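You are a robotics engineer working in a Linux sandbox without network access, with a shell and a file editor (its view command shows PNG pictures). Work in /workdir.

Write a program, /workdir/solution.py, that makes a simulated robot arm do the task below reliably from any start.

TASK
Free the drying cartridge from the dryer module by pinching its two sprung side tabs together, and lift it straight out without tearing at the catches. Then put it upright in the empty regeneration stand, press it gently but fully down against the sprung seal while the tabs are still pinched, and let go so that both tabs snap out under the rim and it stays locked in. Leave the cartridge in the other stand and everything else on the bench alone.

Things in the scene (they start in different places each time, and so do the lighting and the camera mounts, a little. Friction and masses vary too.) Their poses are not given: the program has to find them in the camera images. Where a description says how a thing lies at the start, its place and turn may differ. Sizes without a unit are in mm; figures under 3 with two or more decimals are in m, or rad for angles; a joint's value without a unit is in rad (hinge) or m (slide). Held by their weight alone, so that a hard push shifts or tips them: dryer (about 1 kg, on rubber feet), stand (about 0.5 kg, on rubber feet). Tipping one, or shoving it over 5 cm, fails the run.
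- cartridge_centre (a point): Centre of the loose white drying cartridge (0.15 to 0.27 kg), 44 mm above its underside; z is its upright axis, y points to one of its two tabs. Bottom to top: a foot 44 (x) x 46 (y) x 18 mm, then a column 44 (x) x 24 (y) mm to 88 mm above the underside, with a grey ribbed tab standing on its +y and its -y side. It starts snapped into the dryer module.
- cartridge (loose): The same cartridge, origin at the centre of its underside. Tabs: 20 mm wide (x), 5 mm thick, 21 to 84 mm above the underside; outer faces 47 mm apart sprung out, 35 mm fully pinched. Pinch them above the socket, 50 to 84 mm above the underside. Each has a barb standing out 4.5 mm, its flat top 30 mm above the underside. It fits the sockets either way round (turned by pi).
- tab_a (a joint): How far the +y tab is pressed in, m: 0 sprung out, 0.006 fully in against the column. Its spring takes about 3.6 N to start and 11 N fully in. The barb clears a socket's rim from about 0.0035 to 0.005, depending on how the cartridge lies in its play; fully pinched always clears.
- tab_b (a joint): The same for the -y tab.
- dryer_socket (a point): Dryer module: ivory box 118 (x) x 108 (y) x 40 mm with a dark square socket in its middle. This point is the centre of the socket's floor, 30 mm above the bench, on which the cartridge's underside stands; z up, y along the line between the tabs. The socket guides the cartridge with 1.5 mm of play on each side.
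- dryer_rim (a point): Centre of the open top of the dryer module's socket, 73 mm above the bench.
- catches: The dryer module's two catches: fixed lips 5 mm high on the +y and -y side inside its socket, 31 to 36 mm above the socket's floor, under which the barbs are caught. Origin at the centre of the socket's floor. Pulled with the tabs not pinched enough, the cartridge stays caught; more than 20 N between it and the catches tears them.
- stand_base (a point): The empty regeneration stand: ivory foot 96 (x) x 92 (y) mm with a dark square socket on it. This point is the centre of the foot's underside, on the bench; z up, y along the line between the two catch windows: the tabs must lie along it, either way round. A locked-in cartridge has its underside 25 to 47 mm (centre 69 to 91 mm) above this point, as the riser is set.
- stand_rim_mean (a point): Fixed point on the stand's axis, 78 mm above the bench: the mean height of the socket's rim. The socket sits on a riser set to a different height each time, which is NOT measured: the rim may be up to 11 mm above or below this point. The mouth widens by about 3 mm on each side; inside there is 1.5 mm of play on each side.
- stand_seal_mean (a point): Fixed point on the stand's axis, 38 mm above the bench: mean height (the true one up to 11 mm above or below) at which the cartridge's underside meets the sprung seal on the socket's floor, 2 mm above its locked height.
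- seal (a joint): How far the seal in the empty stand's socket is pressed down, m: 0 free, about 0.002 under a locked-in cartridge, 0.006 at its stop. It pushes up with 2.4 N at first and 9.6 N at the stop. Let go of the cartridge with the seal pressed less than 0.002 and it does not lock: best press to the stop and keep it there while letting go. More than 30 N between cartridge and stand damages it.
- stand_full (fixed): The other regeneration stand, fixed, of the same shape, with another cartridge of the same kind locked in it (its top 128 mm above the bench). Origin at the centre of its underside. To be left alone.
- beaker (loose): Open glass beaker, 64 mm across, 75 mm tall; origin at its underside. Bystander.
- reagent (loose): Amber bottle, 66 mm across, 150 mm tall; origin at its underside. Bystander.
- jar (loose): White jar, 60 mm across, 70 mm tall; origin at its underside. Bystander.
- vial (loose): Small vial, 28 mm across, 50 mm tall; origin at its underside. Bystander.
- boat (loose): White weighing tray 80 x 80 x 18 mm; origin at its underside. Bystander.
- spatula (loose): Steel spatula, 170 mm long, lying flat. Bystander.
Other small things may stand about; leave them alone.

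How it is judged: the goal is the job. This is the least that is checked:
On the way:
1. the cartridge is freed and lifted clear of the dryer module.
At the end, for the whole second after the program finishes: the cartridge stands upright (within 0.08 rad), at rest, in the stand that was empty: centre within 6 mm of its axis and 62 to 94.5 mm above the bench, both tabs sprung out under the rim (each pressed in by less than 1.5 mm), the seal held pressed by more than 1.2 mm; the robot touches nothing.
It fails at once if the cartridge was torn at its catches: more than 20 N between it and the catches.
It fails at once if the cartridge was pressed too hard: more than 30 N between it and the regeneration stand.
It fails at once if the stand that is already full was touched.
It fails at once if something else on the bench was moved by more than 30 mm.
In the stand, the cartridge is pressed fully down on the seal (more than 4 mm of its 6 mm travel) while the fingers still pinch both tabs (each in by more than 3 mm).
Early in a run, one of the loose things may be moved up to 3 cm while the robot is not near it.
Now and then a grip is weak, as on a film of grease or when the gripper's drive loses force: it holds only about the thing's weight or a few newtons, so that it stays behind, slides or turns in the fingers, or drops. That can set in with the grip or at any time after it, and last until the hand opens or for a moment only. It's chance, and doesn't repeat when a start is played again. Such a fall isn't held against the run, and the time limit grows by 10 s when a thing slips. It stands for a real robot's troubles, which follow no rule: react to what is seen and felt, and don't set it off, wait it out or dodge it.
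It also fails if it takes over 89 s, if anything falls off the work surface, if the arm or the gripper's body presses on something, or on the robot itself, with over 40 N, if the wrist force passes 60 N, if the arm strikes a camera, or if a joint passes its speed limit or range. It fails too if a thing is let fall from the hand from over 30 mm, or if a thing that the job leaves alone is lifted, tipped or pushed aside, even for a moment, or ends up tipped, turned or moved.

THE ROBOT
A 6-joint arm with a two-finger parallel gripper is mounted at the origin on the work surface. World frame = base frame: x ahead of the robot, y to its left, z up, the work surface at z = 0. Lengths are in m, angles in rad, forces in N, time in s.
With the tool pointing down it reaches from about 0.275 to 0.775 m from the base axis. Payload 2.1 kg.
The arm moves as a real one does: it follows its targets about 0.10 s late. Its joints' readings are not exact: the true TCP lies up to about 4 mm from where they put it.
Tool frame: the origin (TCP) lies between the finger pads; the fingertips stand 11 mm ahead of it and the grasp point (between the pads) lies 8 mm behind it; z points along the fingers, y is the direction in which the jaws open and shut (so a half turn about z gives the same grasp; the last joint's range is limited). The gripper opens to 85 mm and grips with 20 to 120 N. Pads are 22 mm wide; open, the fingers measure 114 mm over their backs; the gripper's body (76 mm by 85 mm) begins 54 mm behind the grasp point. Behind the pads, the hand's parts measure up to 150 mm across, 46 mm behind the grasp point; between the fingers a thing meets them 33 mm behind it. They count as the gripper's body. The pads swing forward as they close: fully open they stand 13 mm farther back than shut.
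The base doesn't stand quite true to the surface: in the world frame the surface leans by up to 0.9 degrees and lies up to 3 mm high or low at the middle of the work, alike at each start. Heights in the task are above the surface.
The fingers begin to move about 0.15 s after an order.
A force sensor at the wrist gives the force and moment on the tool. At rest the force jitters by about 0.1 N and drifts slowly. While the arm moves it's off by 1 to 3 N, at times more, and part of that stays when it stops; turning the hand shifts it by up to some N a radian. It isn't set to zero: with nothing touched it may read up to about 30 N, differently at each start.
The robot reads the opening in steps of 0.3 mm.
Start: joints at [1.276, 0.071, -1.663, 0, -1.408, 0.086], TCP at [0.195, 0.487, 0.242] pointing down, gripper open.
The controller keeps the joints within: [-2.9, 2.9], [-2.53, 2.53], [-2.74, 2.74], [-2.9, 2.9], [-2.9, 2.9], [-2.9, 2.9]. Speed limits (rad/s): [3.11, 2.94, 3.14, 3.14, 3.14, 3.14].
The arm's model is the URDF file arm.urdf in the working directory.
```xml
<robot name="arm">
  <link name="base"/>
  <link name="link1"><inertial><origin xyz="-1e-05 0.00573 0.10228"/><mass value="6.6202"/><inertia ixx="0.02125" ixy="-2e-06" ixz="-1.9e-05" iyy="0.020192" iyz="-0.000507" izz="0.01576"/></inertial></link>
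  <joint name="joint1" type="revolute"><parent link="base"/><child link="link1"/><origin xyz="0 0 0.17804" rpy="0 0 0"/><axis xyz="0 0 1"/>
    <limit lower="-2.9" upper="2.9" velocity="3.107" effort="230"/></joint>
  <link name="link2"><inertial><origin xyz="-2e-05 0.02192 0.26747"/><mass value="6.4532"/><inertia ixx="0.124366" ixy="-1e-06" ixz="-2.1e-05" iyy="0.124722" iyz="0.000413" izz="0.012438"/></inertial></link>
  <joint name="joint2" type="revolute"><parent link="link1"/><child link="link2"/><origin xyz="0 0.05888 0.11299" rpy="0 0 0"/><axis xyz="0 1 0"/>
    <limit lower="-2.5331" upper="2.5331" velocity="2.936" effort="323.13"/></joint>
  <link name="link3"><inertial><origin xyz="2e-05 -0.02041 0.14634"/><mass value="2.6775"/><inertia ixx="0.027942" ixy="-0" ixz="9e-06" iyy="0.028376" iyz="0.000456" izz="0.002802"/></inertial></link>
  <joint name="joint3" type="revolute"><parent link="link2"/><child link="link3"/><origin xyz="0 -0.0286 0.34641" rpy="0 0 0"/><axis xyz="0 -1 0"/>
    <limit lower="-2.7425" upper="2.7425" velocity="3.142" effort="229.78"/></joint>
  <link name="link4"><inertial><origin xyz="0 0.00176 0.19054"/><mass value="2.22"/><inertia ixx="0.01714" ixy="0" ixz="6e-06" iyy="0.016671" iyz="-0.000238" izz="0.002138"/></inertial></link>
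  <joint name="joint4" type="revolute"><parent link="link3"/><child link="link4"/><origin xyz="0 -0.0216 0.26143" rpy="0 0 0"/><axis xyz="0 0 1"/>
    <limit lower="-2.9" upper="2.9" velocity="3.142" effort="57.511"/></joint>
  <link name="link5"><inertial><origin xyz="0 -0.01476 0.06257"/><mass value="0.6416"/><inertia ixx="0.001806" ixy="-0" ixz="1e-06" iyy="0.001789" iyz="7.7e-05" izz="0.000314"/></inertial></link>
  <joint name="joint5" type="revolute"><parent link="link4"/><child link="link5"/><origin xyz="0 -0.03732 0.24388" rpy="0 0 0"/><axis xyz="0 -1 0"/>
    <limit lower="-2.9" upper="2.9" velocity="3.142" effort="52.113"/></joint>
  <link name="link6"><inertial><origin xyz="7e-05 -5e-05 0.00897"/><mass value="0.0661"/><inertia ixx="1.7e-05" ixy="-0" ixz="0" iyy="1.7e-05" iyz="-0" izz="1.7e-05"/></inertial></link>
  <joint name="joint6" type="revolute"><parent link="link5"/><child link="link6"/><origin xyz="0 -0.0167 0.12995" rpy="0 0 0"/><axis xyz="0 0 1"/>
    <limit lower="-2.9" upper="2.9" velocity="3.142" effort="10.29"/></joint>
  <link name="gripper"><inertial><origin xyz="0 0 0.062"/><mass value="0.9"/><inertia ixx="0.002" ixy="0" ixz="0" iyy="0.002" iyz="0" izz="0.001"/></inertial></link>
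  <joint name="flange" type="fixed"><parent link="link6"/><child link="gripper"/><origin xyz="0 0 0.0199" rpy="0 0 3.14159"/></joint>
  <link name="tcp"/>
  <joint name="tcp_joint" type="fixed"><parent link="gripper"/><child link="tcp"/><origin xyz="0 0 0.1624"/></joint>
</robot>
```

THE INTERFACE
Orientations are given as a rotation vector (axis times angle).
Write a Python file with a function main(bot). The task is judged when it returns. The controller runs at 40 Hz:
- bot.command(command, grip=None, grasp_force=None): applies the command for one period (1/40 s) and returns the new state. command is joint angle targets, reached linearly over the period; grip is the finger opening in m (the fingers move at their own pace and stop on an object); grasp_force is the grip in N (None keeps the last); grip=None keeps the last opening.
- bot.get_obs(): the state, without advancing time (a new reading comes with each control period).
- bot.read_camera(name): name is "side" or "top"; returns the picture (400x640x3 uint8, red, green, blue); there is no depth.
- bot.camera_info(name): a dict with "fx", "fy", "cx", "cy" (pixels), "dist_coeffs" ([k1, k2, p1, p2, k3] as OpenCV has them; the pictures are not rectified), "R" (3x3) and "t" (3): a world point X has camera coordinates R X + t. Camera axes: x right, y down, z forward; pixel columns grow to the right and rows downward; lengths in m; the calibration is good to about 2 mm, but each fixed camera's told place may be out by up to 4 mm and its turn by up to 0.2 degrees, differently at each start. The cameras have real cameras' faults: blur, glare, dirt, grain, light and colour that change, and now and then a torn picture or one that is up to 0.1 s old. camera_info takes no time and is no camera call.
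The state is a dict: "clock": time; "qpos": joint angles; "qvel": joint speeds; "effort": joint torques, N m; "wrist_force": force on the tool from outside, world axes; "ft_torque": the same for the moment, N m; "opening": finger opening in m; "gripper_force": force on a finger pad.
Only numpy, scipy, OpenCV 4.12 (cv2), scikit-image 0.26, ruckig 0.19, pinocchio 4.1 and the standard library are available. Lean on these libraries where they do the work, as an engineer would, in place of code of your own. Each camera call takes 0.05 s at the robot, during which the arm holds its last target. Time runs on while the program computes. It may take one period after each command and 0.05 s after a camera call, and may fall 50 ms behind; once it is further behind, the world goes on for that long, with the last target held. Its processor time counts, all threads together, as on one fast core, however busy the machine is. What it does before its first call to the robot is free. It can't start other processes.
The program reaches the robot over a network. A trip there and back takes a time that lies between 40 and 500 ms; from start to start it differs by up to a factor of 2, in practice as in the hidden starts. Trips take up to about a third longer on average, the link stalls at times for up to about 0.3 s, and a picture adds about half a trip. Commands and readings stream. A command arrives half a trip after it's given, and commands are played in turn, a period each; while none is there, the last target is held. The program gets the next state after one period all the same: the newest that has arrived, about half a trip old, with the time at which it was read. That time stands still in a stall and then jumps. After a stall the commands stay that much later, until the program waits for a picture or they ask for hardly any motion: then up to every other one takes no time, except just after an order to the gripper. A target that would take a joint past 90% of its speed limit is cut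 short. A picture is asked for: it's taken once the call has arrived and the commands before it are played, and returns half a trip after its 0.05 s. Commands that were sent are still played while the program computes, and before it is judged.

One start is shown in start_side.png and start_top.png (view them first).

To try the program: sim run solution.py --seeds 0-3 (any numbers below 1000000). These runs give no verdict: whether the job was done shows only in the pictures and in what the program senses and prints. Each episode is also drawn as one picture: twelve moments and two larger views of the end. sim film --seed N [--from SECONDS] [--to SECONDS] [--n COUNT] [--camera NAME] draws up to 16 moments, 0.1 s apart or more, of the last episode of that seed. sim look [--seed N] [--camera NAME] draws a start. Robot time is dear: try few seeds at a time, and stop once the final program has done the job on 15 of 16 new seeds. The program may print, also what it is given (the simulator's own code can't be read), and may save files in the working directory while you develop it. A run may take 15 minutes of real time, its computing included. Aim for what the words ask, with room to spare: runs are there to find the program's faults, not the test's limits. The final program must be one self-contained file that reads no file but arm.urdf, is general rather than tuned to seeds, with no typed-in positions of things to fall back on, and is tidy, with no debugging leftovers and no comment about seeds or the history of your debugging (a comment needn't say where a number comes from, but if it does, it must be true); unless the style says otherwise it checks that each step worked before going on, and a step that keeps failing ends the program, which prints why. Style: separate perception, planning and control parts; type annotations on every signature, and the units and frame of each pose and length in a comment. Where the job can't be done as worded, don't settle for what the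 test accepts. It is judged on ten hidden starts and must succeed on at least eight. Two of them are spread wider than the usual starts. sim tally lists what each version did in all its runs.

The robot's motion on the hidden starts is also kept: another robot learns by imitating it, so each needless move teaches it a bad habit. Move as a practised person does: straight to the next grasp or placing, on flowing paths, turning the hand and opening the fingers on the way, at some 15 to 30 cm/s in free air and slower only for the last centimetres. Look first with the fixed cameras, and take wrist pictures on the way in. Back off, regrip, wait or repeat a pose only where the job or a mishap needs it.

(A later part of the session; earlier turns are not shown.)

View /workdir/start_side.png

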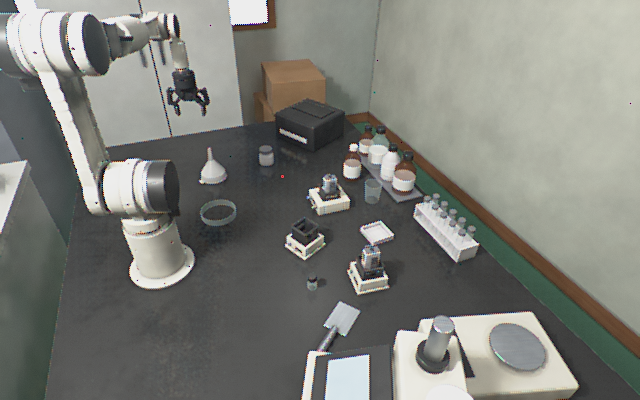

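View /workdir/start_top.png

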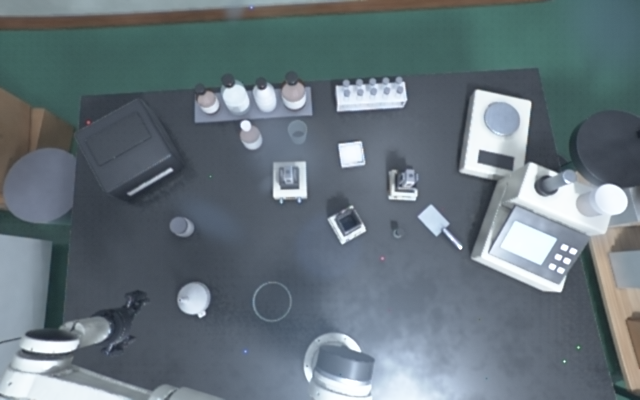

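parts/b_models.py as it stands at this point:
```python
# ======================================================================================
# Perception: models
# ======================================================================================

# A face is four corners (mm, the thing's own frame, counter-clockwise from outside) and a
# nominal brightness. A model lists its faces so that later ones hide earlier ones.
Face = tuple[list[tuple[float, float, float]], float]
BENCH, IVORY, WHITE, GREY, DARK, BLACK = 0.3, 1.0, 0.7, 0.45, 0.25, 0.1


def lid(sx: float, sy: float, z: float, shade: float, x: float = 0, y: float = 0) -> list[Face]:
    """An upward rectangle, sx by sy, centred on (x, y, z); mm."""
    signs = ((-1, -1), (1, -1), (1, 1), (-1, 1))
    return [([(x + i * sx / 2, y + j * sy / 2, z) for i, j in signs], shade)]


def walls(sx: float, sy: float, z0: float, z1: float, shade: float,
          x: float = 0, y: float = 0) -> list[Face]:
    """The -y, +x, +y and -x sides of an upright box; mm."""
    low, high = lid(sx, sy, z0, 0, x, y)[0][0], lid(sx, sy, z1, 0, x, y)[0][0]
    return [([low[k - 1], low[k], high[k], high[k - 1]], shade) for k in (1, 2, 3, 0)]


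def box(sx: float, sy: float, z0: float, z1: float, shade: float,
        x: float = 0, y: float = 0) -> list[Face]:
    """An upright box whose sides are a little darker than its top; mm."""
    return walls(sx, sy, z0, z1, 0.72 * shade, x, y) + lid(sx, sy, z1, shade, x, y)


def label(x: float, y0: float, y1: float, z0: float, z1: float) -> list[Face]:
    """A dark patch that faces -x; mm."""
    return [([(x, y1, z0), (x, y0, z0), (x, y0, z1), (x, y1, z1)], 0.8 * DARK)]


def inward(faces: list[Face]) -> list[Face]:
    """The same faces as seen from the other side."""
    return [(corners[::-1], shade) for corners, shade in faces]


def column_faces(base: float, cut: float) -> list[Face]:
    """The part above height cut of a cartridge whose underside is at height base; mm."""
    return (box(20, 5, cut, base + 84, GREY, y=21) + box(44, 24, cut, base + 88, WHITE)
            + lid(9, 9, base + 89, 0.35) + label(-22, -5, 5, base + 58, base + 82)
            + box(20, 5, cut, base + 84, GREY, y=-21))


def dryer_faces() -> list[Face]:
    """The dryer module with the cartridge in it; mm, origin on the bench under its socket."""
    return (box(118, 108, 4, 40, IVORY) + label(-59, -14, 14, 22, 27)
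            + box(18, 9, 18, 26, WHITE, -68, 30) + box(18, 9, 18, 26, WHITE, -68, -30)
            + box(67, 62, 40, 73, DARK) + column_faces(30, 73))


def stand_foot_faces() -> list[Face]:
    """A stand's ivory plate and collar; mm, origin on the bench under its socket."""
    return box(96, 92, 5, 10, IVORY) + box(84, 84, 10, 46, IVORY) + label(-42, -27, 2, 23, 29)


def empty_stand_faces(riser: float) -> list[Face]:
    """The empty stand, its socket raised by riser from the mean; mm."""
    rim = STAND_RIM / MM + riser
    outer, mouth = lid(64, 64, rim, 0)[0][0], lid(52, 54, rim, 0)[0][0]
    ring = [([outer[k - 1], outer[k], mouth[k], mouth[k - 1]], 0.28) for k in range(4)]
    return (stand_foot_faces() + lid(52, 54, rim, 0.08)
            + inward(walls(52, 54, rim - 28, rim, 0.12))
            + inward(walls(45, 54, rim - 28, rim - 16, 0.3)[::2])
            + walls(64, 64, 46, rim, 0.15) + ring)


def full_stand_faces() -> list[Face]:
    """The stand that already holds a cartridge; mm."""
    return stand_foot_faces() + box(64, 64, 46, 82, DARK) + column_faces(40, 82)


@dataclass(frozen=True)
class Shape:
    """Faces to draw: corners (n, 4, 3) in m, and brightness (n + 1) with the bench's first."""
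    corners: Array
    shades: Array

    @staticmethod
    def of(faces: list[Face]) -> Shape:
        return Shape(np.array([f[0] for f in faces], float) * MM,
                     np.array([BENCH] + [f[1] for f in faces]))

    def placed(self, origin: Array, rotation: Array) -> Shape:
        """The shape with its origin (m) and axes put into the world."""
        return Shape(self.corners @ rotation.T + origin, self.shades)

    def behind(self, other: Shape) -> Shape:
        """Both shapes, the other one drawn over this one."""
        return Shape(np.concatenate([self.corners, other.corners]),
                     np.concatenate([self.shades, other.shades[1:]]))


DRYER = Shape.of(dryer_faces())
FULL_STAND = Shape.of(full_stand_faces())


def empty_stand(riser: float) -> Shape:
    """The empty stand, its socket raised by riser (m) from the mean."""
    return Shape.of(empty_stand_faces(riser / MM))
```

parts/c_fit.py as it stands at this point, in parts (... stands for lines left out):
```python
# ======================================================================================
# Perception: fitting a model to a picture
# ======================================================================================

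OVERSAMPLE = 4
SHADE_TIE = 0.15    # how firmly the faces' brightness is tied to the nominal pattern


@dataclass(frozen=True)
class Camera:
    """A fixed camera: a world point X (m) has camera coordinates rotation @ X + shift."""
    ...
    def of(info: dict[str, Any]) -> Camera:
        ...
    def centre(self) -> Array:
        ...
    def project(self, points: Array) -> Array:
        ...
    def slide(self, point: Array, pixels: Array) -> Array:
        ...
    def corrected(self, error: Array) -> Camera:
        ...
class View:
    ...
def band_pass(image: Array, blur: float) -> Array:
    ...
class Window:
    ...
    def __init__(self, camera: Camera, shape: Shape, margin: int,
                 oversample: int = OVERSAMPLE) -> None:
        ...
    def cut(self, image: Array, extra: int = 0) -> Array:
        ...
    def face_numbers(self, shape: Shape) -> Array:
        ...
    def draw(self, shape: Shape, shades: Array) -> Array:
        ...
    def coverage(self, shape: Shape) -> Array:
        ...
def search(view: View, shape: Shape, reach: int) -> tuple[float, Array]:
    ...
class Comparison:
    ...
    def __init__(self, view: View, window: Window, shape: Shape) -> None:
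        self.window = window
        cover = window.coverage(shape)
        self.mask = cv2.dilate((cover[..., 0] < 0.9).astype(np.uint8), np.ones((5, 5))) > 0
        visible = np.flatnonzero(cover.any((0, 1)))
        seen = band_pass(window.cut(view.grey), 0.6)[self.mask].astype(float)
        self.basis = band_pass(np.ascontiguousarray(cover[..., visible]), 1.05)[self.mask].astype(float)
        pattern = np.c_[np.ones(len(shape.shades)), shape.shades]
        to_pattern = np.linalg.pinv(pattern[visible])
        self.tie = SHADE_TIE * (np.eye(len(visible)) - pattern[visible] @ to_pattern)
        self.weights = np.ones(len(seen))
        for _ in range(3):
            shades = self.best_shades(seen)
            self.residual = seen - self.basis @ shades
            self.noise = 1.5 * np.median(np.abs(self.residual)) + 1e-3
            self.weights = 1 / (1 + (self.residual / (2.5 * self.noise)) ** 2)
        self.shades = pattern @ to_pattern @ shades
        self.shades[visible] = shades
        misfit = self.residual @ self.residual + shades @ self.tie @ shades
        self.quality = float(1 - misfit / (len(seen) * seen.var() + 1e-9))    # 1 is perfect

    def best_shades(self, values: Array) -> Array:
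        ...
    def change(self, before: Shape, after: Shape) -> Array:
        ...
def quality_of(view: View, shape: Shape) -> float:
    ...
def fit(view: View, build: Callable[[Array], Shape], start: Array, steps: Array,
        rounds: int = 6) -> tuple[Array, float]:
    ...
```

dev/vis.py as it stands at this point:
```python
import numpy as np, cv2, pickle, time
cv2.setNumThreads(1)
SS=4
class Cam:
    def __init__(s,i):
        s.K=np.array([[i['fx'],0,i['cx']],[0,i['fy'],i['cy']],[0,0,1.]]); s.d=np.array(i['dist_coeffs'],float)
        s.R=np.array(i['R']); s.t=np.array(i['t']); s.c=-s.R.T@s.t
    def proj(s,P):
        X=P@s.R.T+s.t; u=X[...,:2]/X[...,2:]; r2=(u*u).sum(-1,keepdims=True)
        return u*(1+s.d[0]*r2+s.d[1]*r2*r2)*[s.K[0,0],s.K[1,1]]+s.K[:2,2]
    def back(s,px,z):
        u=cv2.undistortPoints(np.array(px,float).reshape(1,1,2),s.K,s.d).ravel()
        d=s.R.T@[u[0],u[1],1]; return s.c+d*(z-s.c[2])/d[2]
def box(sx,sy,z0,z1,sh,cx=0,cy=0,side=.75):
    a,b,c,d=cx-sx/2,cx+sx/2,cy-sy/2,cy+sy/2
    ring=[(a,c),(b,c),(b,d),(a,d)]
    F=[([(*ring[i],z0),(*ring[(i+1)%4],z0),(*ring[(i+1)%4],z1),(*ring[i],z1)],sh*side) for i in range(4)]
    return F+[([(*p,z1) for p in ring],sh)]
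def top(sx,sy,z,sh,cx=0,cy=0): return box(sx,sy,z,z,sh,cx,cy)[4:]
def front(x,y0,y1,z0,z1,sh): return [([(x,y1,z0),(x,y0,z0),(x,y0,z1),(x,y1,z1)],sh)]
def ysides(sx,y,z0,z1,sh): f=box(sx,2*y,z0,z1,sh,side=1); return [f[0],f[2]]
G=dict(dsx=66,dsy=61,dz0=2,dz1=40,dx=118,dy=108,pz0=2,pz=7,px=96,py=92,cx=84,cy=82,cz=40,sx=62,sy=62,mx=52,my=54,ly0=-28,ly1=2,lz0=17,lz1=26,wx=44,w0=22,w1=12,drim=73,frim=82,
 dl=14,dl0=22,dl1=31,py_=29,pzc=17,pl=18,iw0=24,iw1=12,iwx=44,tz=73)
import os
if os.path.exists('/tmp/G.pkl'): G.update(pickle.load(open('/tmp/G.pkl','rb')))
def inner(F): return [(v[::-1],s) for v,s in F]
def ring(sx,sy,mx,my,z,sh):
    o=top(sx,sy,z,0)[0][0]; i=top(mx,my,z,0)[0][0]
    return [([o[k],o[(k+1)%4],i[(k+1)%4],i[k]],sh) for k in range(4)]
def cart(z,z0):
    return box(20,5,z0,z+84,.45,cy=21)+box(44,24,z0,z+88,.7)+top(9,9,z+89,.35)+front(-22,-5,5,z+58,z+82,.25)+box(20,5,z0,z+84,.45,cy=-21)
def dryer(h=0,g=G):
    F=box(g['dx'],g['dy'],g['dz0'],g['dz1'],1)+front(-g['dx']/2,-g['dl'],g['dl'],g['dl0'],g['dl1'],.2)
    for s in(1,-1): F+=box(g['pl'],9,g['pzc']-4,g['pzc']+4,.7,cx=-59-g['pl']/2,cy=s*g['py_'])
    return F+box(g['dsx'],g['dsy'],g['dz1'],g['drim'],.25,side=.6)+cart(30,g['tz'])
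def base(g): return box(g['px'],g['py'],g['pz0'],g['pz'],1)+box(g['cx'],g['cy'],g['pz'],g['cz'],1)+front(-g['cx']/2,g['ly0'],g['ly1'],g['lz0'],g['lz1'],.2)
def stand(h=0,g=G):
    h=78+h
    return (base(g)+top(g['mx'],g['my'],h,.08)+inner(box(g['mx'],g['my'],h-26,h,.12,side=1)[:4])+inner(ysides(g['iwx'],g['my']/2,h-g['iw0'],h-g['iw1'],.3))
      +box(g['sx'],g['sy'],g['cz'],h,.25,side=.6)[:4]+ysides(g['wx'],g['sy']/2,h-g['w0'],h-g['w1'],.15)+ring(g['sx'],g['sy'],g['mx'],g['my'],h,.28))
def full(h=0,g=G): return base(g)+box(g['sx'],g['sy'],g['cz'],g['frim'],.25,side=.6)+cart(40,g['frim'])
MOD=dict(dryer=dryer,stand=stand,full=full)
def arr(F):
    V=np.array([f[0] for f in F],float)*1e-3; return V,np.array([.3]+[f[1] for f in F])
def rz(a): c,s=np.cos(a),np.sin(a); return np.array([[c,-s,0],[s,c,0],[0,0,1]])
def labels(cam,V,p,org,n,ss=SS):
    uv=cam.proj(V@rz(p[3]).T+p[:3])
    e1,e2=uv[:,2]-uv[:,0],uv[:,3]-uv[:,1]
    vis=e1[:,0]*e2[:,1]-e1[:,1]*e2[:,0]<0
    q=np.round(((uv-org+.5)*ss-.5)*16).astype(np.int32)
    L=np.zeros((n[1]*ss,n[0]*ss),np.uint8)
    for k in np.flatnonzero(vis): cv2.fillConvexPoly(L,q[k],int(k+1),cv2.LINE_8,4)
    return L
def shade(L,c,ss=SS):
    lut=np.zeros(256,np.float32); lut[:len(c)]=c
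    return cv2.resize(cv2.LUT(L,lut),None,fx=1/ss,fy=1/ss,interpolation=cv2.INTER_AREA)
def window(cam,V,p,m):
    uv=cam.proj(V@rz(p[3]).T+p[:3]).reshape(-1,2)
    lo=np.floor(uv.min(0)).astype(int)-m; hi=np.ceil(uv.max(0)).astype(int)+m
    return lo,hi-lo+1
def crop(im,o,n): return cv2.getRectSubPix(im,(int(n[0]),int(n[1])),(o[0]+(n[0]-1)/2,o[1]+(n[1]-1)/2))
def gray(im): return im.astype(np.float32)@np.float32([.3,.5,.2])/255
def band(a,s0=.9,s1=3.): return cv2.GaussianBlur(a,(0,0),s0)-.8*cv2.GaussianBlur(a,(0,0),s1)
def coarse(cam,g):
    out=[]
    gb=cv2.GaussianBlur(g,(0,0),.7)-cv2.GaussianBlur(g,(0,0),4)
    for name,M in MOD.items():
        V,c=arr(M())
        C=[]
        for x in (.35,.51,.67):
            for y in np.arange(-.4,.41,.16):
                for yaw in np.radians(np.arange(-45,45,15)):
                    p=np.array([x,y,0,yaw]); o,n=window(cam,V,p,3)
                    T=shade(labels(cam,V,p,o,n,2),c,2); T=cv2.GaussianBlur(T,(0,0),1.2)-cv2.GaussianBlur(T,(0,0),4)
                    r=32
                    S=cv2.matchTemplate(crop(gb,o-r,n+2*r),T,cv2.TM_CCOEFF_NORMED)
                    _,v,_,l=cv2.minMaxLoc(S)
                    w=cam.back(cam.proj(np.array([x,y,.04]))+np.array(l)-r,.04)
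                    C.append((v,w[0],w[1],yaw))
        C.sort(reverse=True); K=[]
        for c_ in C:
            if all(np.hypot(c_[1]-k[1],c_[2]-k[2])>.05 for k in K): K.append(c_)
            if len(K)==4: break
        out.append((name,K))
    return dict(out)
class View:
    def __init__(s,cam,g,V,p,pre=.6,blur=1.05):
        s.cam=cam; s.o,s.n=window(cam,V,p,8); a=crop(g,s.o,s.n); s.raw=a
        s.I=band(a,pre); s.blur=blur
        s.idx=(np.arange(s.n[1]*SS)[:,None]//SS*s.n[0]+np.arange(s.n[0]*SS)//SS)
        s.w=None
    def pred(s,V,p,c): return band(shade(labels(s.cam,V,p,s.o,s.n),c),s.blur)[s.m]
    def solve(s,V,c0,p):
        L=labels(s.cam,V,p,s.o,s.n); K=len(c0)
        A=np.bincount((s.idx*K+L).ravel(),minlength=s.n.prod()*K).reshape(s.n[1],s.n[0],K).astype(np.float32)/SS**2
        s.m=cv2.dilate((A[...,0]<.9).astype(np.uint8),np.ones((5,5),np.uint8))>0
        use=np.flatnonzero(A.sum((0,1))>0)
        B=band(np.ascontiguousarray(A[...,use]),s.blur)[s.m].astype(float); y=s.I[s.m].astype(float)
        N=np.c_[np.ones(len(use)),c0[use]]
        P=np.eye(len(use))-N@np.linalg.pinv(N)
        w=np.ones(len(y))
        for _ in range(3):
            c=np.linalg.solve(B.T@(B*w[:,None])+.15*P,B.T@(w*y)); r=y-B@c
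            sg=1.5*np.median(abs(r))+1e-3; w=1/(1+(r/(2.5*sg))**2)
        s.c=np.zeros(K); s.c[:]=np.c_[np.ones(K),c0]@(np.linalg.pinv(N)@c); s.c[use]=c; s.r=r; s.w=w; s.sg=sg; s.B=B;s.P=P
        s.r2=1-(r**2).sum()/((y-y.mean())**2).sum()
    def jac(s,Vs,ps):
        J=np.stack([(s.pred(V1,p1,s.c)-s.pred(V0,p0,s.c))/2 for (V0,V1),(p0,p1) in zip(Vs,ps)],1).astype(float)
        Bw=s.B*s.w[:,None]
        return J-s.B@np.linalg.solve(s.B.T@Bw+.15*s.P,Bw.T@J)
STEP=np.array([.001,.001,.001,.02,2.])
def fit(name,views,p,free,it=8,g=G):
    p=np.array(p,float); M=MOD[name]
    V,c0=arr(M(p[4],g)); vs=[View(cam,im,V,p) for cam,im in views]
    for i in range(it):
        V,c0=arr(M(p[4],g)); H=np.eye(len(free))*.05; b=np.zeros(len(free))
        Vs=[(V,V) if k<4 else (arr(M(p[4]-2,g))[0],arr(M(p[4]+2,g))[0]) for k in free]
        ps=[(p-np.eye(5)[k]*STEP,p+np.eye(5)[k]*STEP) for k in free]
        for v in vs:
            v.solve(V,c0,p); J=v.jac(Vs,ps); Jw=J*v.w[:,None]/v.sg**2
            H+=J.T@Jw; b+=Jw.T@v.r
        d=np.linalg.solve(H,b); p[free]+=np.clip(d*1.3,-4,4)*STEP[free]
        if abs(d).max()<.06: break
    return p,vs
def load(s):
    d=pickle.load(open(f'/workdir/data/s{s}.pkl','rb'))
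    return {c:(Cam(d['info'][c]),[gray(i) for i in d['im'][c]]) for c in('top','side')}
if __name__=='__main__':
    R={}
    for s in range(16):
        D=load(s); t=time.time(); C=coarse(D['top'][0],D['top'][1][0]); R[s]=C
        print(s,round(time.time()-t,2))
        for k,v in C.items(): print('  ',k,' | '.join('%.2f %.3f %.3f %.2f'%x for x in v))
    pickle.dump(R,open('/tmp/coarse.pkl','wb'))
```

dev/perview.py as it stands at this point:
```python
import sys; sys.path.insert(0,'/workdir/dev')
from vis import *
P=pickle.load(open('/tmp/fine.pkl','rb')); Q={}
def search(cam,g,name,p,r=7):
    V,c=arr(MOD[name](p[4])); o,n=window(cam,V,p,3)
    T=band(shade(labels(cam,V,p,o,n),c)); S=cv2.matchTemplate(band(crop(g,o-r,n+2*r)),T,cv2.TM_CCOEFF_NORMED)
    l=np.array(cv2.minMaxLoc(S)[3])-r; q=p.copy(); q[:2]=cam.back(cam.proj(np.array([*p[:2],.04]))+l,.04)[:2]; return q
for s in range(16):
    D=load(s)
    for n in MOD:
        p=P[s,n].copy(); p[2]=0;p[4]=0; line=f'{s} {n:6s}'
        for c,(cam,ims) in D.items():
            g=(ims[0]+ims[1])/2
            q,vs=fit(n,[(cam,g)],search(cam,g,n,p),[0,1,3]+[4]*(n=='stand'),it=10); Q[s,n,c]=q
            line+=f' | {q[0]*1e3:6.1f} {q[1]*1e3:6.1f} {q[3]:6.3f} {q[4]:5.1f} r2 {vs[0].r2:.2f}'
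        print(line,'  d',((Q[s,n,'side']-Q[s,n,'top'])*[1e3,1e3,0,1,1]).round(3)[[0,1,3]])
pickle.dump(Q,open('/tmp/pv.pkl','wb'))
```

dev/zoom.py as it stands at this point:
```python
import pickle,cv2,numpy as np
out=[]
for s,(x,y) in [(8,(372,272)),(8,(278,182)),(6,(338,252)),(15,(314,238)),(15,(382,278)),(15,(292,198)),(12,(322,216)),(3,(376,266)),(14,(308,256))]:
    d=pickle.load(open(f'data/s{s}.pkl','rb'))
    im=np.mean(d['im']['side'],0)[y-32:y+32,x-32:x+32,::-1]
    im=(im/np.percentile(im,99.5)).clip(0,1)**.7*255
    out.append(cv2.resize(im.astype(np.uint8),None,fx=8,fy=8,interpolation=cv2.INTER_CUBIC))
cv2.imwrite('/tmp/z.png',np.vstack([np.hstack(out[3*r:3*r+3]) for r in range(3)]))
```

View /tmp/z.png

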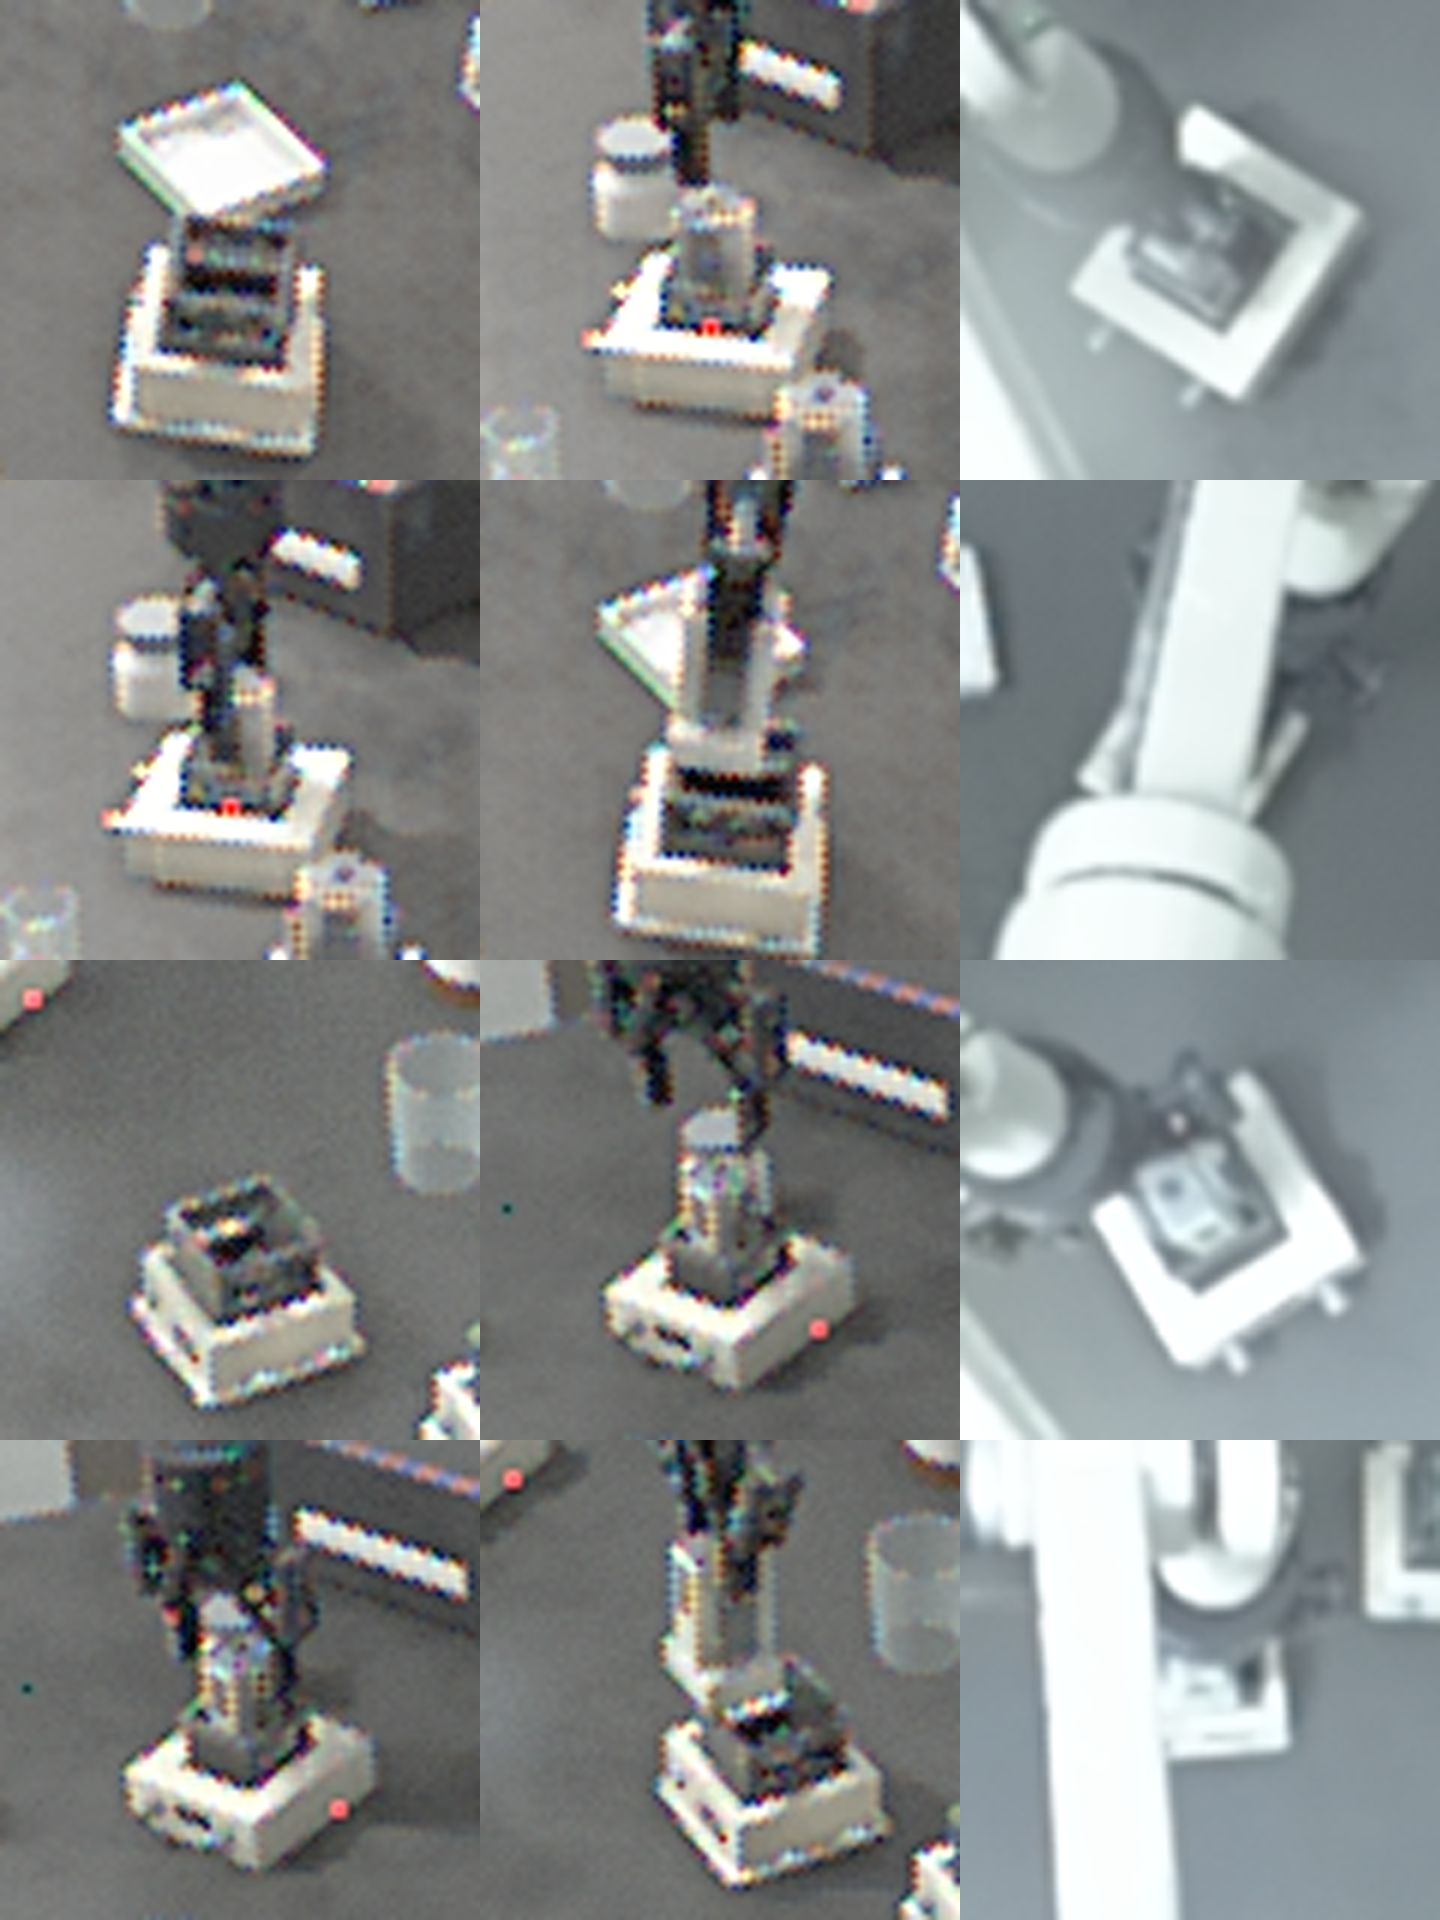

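```bash
cd /workdir; python3 - <<'E'
s=open('parts/b_models.py').read()
a=s.index("def empty_stand_faces"); b=s.index("def full_stand_faces")
s=s[:a]+'''G=dict(sx=64,sy=64,ix=47,iy=49,mx=52,my=54,lip=12,sill=24,ww=44,a_in=.6,a_fl=.3)
def frame(sx: float, sy: float, ix: float, iy: float, z0: float, z1: float) -> list[Face]:
    """A dark square tube, sx by sy outside and ix by iy inside; mm."""
    outer, inner = lid(sx, sy, z1, 0)[0][0], lid(ix, iy, z1, 0)[0][0]
    return (inward(walls(ix, iy, z0, z1, G['a_in'] * SIDE * DARK)) + walls(sx, sy, z0, z1, SIDE * DARK)
            + [([outer[k - 1], outer[k], inner[k], inner[k - 1]], DARK) for k in range(4)])


def empty_stand_faces(riser: float) -> list[Face]:
    """The empty stand, its socket raised by riser from the mean; mm."""
    g=G
    rim = STAND_RIM / MM + riser
    lip, sill = rim - g['lip'], max(rim - g['sill'],46.1)
    posts = [walls((g['sx']-g['ww'])/2, g['sy'], sill, lip, SIDE * DARK, x) for x in (-(g['sx']+g['ww'])/4, (g['sx']+g['ww'])/4)]
    return (stand_foot_faces() + lid(g['ix'], g['iy'], 46, g['a_fl']*DARK) + frame(g['sx'],g['sy'],g['ix'],g['iy'],46,sill)
            + [(posts[0][1][0],G['a_in'] * SIDE * DARK), (posts[1][3][0],G['a_in'] * SIDE * DARK)] + posts[0][::2] + posts[1][::2] + [posts[0][3], posts[1][1]]
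            + frame(g['sx'],g['sy'],g['mx'],g['my'],lip,rim))


'''+s[b:]
s=s.replace("0.72 * shade","SIDE * shade").replace("def lid(","SIDE = 0.72     # an upright face's brightness as a share of a level one's\n\n\ndef lid(",1)
open('parts/b_models.py','w').write(s)
s=open('parts/c_fit.py').read()
s=s.replace('''        pattern = np.c_[np.ones(len(shape.shades)), shape.shades]
''','''        pattern = shape.lighting()
''')
open('parts/c_fit.py','w').write(s)
s=open('parts/b_models.py').read()
s=s.replace('''    def behind(''','''    def lighting(self) -> Array:
        """Brightness patterns (n + 1, 5) that changes of light and exposure can mix: a veil, the
        bench alone, the nominal shades, and light from along x and from along y."""
        normals = np.cross(self.corners[:, 2] - self.corners[:, 0], self.corners[:, 3] - self.corners[:, 1])
        normals /= np.linalg.norm(normals, axis=1, keepdims=True) + 1e-12
        faces = np.c_[np.ones(len(normals)), normals] * self.shades[1:, None]
        return np.block([[1.0, 1.0, np.zeros(4)], [np.ones((len(faces), 1)), np.zeros((len(faces), 1)), faces]])

    def behind(''')
open('parts/b_models.py','w').write(s)
E
cat > dev/common.py <<'E'
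import sys,pickle,time,types,cv2,os; import numpy as np
def mod():
    import glob
    src=''.join(open(f).read() for f in sorted(glob.glob('/workdir/parts/*.py')))
    S=types.ModuleType('S'); sys.modules['S']=S; exec(compile(src,'S','exec'),S.__dict__); return S
S=mod()
np.set_printoptions(suppress=True,precision=2,linewidth=220)
def gray(im): return im.astype(np.float32)@np.float32([.3,.5,.2])/255
def load(s,k=0):
    d=pickle.load(open(f'/workdir/data/s{s}.pkl','rb')); return {c:S.View(S.Camera.of(d['info'][c]),gray(d['im'][c][k])) for c in('top','side')}
E
cat > dev/riser.py <<'E'
from common import *
from dataclasses import replace
Q=pickle.load(open('/tmp/pv.pkl','rb')); hs=np.arange(-13,16,2)
print('        ',' '.join('%4d'%h for h in hs)); tiles=[]
S.SHADE_TIE=float(sys.argv[1])
for s in range(16):
    V=load(s); tot=0
    for c in V:
        p=Q[s,'stand',c]; t=S.Thing('empty stand',p[:3],p[3],0)
        m=np.array([np.log(1-S.quality_of(V[c],replace(t,riser=h*1e-3).shape())) for h in hs]); tot=tot+m
        print(f'{s:2d} {c:5s}',' '.join('%4d'%(100*x) for x in m-m.min()),hs[m.argmin()],round(1-np.exp(m.min()),2))
    sh=replace(t,riser=hs[tot.argmin()]*1e-3).shape(); w=S.Window(V[c].camera,sh,6); C=S.Comparison(V[c],w,sh); w.size=np.array([50,56])
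    a=w.cut(V[c].grey); b=cv2.GaussianBlur(w.draw(sh,C.shades),(0,0),.6); b+=np.median(a-b)
    tiles.append(cv2.resize((np.hstack([a,b])/np.percentile(a,97)).clip(0,1)**.7*255,None,fx=5,fy=5,interpolation=cv2.INTER_CUBIC))
cv2.imwrite('/tmp/z.png',np.vstack([np.hstack(tiles[4*r:4*r+4]) for r in range(4)]))
E
export OMP_NUM_THREADS=1 OPENBLAS_NUM_THREADS=1; python3 dev/riser.py 1.0
```

View /tmp/z.png

```text
          -13  -11   -9   -7   -5   -3   -1    1    3    5    7    9   11   13   15
 0 top     48   41   37   32   27   20   17   13    7    5    4    5    0    0    0 11 0.94
 0 side     0    0    3    6    6    3    4    6    6   10   17   29   39   48   50 -13 0.81
 1 top     32   27   20   13    7    3    0    0    0    0    2    4    7    7    8 1 0.93
 1 side    24   22   21   16   11    9    5    1    0    8   21   29   31   28   23 3 0.78
 2 top     60   48   40   31   23   18   12    6    4    2    0    0    2    0    0 9 0.9
 2 side    28   28   29   18   10    8   17   16   19   10    1    0   11   25   38 9 0.78
 3 top     57   48   38   30   24   20   12    6    5    3    3    1    0    0    0 15 0.85
 3 side    66   65   61   51   38   28   23   23   22   15    4    0    9   28   48 9 0.68
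 4 top    111  105   98   91   83   73   64   55   46   35   25   16    9    5    0 15 0.92
 4 side    13   23   42   53   47   26   11    4    4    5    5    4    2    0    0 13 0.85
 5 top     77   64   54   42   30   25   15    9    8    0    0    7    6    6   10 7 0.94
 5 side    59   54   52   52   51   47   37   20    3    0   22   47   61   62   57 5 0.83
 6 top     41   35   27   23   17   12   11    7    7    5    3    2    0    0    0 15 0.9
 6 side    15   15   13   10    3    0    0    2    5    5    3    3    5    8   11 -3 0.82
 7 top     25   17   11    7    7    3    6    2    4    3    2    2    1    1    0 15 0.86
 7 side    14   33   49   54   36   19   14   17   19   20   16    8    0    0   10 11 0.72
 8 top     60   51   42   33   27   20   13    8    2    0    0    0    0    3    4 5 0.88
 8 side    31   28   32   32   25   23   17   11    7    0    0    5   11   14   13 7 0.9
 9 top     37   31   27   24   21   11   13   10    7    6    0    4    5    5    7 7 0.91
 9 side     1   11   26   27   19    5    2    4    4    2    0    1    8   19   29 7 0.82
10 top     42   38   34   30   26   22   17   14   11    8    5    3    1    0    0 15 0.9
10 side    17   27   40   44   27   13   10   10   10    9    6    2    0    0    5 11 0.81
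11 top     13   12    8    6    5    4    3    2    1    2    1    1    1    0    0 13 0.88
11 side    16   22   37   41   32   22   15   10    3    0    2    7   10   10    9 5 0.88
12 top     31   27   19   14   13    4    6    2    3    2    0    0    0    0    1 11 0.87
12 side    18   29   44   53   36   18   12   12   12   10    8    4    1    0    1 13 0.87
13 top     18   14    9    7    5    3    2    2    1    2    2    1    0    0    2 11 0.89
13 side    23   23   17    9    0    0    8   12   12   10    9   11   20   28   31 -5 0.73
14 top      1    0    0    0    0    2    2    3    4    6    7    8   10   11   12 -5 0.86
14 side    30   36   49   54   48   33   20   15   12    6    1    0    4   13   21 9 0.86
15 top      0    0    0    0    2    2    1    0    0    1    3    3    4    5    8 -9 0.86
15 side    15   15   14   12    8    2    0    2    3    7   12   16   17   20   23 -1 0.83
[ WARN:0@4.030] global loadsave.cpp:1063 imwrite_ Unsupported depth image for selected encoder is fallbacked to CV_8U.
```

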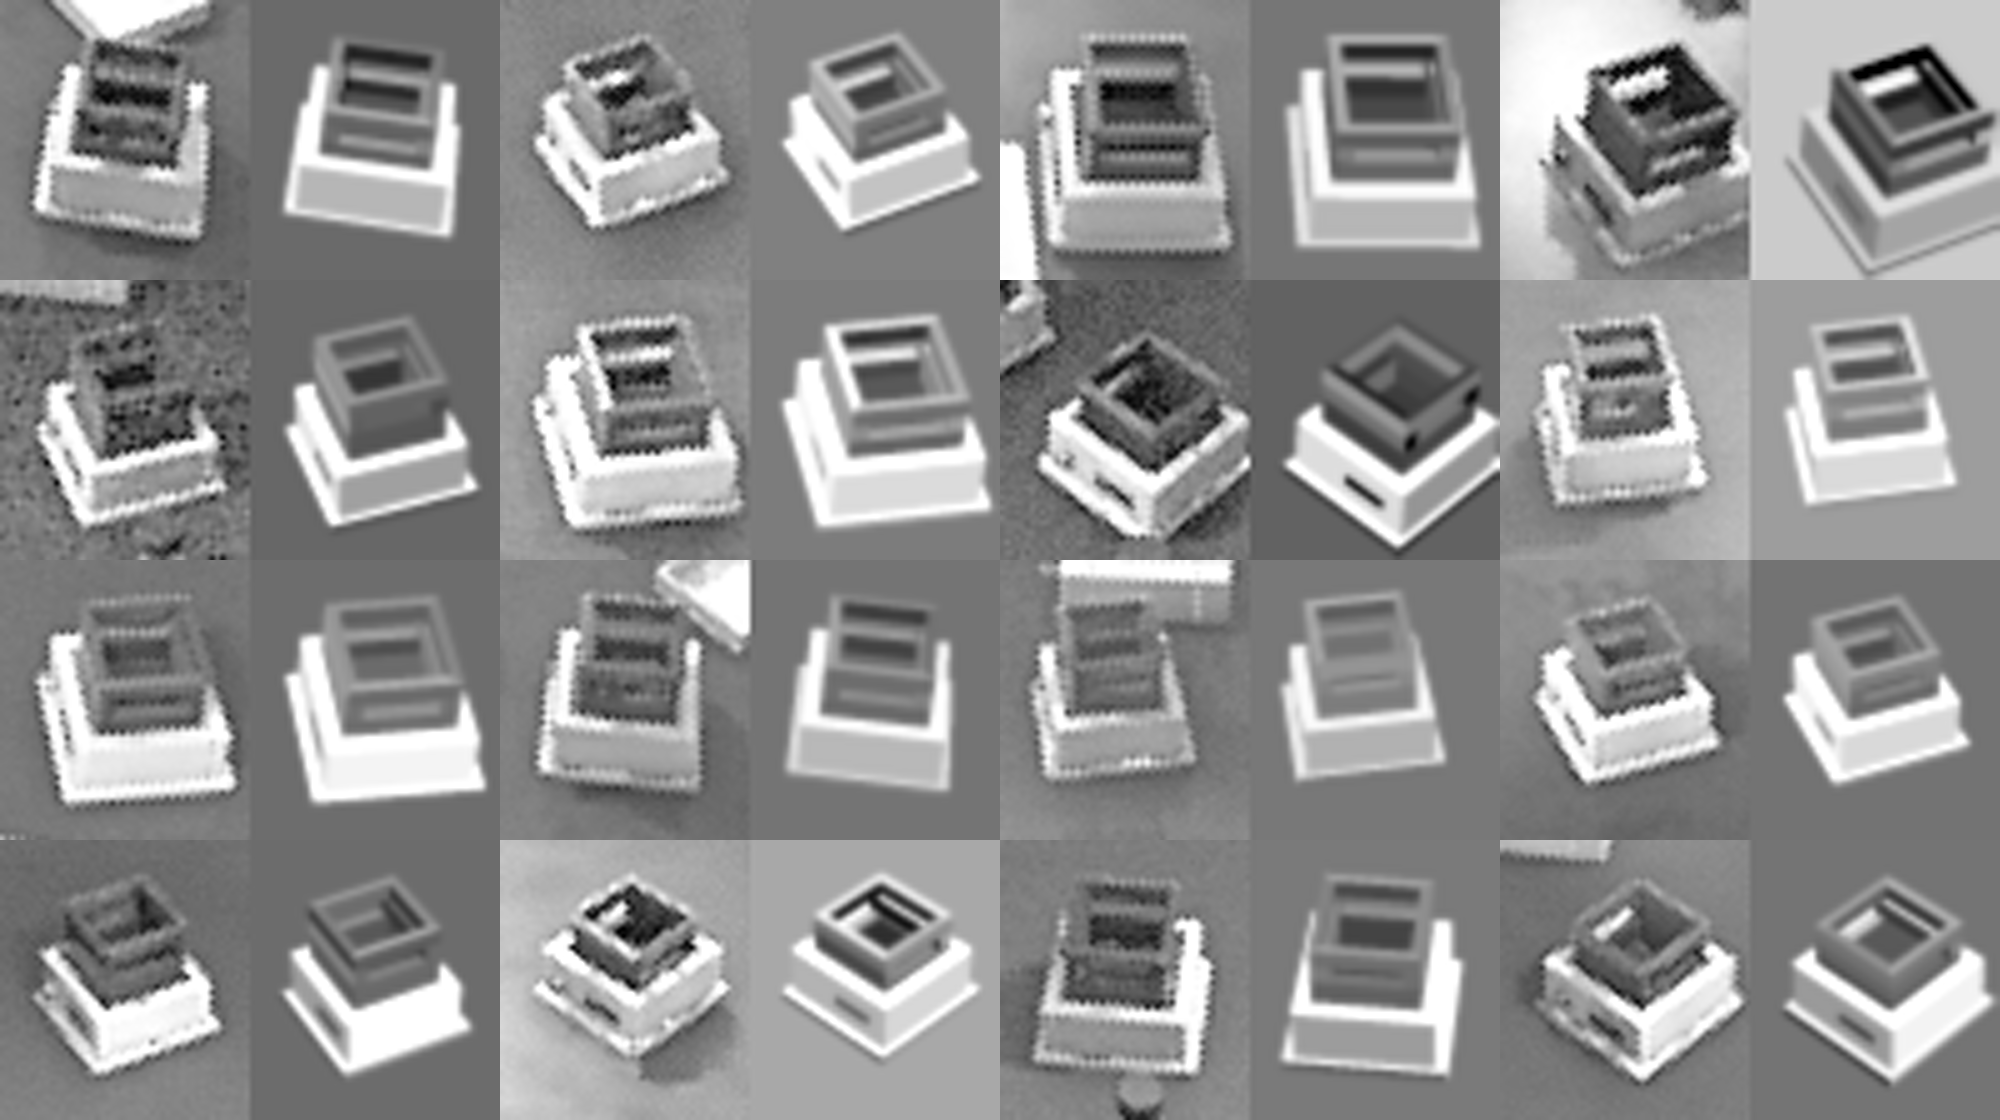

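```bash
cd /workdir; sed -i 's/window.cut(view.grey), 0.6)/window.cut(view.grey), PRE)/; s/, 1.05)/, BLUR)/g; s/^OVERSAMPLE = 4/OVERSAMPLE = 4\nPRE=.6\nBLUR=1.05/' parts/c_fit.py
cat > dev/riser2.py <<'E'
from common import *
from dataclasses import replace
from multiprocessing import Pool
import itertools
Q=pickle.load(open('/tmp/pv.pkl','rb')); hs=np.arange(-9,17,2)
ref=[5,3,9,9.5,13,5,-2,12,7,7,12,5,13,-4,9,-1]
VV=[load(s) for s in range(16)]
def ev(a):
    gam,pre,blur,tie,rob,g=a; S.PRE,S.BLUR,S.SHADE_TIE=pre,blur,tie; S.G.update(g); out=[];q=[]
    for s in range(16):
        v=VV[s]['side']; v=S.View(v.camera,(v.grey+.02)**gam); p=Q[s,'stand','side']; t=S.Thing('empty stand',p[:3],p[3],0); m=[]
        w=S.Window(v.camera,replace(t,riser=.016).shape(),6); sg=None
        for h in hs:
            C=S.Comparison(v,w,replace(t,riser=h*1e-3).shape())
            m.append(np.log(np.abs(C.residual).mean())*2 if rob else np.log(1-C.quality))
        m=np.array(m); near=abs(hs-ref[s])<=2.1; far=abs(hs-ref[s])>=5.9
        out.append(m[far].min()-m[near].min()); q.append(m[near].min())
    return a,np.array(out),np.mean(q)
if __name__=='__main__':
  with Pool(4) as P:
    for a,o,q in P.map(ev,[(g,p,b,t,r,{}) for g in(1,.5,.2) for p,b in((.6,1.05),(.6,.8),(.8,.95)) for t in(1,5) for r in(0,1)]):
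        print(a,(o*100).astype(int),'min %.0f med %.0f q %.2f'%(o.min()*100,np.median(o)*100,q))
E
export OMP_NUM_THREADS=1 OPENBLAS_NUM_THREADS=1; time python3 dev/riser2.py
```

```text
(1, 0.6, 1.05, 1, 0, {}) [-3  9  8 21  4 37  3 14 11  2  9  9  8  9 12  7] min -3 med 9 q -1.70
(1, 0.6, 1.05, 1, 1, {}) [ 5 17 22 22 11 37 -2 21 16  6  9 10 15  5 24  1] min -3 med 14 q -6.89
(1, 0.6, 1.05, 5, 0, {}) [ 0 -2  8 13  6 27 -1 12  6  5  7  4 10  8 11  2] min -3 med 7 q -1.52
(1, 0.6, 1.05, 5, 1, {}) [  6   4  23  10  12  29 -12  19  10  11   8   5  12   2  21  -8] min -12 med 11 q -6.68
(1, 0.6, 0.8, 1, 0, {}) [-1 13 14 20  7 46 -1 15 16  5  9 12 11  6 15  3] min -2 med 12 q -1.80
(1, 0.6, 0.8, 1, 1, {}) [ 6 21 24 19 13 44 -8 24 18 10  8 16 19  3 28 -2] min -9 med 17 q -7.03
(1, 0.6, 0.8, 5, 0, {}) [ 1  0 13 14  8 34 -4 14  9  8  9  5 13  8 15  2] min -4 med 9 q -1.63
(1, 0.6, 0.8, 5, 1, {}) [  8   8  25  11  14  35 -12  22  12  15  10   7  18   5  27  -8] min -13 med 12 q -6.85
(1, 0.8, 0.95, 1, 0, {}) [-5 12 13 19  9 45 -1 14 16  2 10 12 12  6 17  3] min -5 med 12 q -1.95
(1, 0.8, 0.95, 1, 1, {}) [ 5 19 26 20 14 45 -8 23 18  6 11 14 21  3 30 -3] min -8 med 16 q -7.40
(1, 0.8, 0.95, 5, 0, {}) [-1 -1 12 12 10 31 -5 13  7  7  9  4 15  7 16  2] min -6 med 9 q -1.75
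(1, 0.8, 0.95, 5, 1, {}) [  7   5  25  10  16  34 -15  21  10  14  12   5  17   4  27  -9] min -16 med 11 q -7.17
(0.5, 0.6, 1.05, 1, 0, {}) [ 4 18 13 29  9 36 11 18 15  6 10 13 14 15 18  7] min 5 med 14 q -1.66
(0.5, 0.6, 1.05, 1, 1, {}) [ 7 21 24 31 14 39  4 23 21  7 11 12 21  7 28  1] min 2 med 18 q -7.22
(0.5, 0.6, 1.05, 5, 0, {}) [ 6  2 14 18  9 27  1 16 10  9  8  6 12 14 16  3] min 2 med 10 q -1.44
(0.5, 0.6, 1.05, 5, 1, {}) [11  5 22 16 15 32 -7 20 11 12 10  5 12  5 24 -7] min -8 med 12 q -6.97
(0.5, 0.6, 0.8, 1, 0, {}) [ 8 22 16 26 11 42  6 19 20  8 11 17 18 15 22  3] min 3 med 17 q -1.75
(0.5, 0.6, 0.8, 1, 1, {}) [ 9 25 25 27 15 43  0 26 21  9 10 19 25  8 32  0] min -0 med 20 q -7.34
(0.5, 0.6, 0.8, 5, 0, {}) [ 8  6 17 18 11 32  1 18 14 13 11  8 15 16 20  2] min 1 med 14 q -1.55
(0.5, 0.6, 0.8, 5, 1, {}) [12 10 25 16 16 36 -5 24 13 16 11  9 20 10 30 -6] min -7 med 15 q -7.13
(0.5, 0.8, 0.95, 1, 0, {}) [ 6 21 19 26 13 42  6 19 21  6 14 18 20 13 24  2] min 3 med 19 q -1.91
(0.5, 0.8, 0.95, 1, 1, {}) [ 9 25 25 28 17 44  0 26 21  6 13 17 27 10 34 -2] min -2 med 20 q -7.73
(0.5, 0.8, 0.95, 5, 0, {}) [ 6  4 19 16 14 30  0 18 12 13 12  8 17 14 21  2] min -0 med 14 q -1.66
(0.5, 0.8, 0.95, 5, 1, {}) [12  6 26 15 18 35 -9 24 12 16 13  6 16  9 29 -8] min -9 med 15 q -7.46
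(0.2, 0.6, 1.05, 1, 0, {}) [12 23 15 32 10 35 16 20 17  8 11 16 17 20 21  5] min 6 med 17 q -1.59
(0.2, 0.6, 1.05, 1, 1, {}) [ 7 23 22 34 15 39  8 23 23  8 11 14 24  9 30  1] min 1 med 19 q -8.32
(0.2, 0.6, 1.05, 5, 0, {}) [10  5 17 20 10 25  5 18 11 11  9  8 12 18 18  3] min 4 med 11 q -1.34
(0.2, 0.6, 1.05, 5, 1, {}) [13  5 22 19 16 32 -5 21 12 12 10  5 13  6 25 -6] min -7 med 13 q -8.06
(0.2, 0.6, 0.8, 1, 0, {}) [14 25 15 30 11 38 14 20 21 10 12 21 22 21 25  2] min 3 med 21 q -1.67
(0.2, 0.6, 0.8, 1, 1, {}) [10 26 22 32 16 42  5 26 22  8  9 20 28 11 33  0] min 1 med 22 q -8.43
(0.2, 0.6, 0.8, 5, 0, {}) [12 10 17 20 11 28  6 20 15 16 12 11 16 22 23  1] min 2 med 16 q -1.44
(0.2, 0.6, 0.8, 5, 1, {}) [14 10 23 20 17 35 -2 24 15 17 11 10 19 11 30 -5] min -6 med 16 q -8.21
(0.2, 0.8, 0.95, 1, 0, {}) [12 26 19 30 14 39 14 21 23  9 14 22 24 18 27  2] min 2 med 21 q -1.83
(0.2, 0.8, 0.95, 1, 1, {}) [11 27 22 33 18 43  6 26 23  5 12 19 30 13 34 -1] min -1 med 21 q -8.83
(0.2, 0.8, 0.95, 5, 0, {}) [11  8 20 19 14 27  4 20 14 16 12 10 17 18 24  1] min 2 med 16 q -1.55
(0.2, 0.8, 0.95, 5, 1, {}) [15  7 24 19 19 34 -5 25 12 17 13  7 15 12 29 -7] min -7 med 15 q -8.53

real	0m13.339s
user	0m45.997s
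sys	0m0.511s
```

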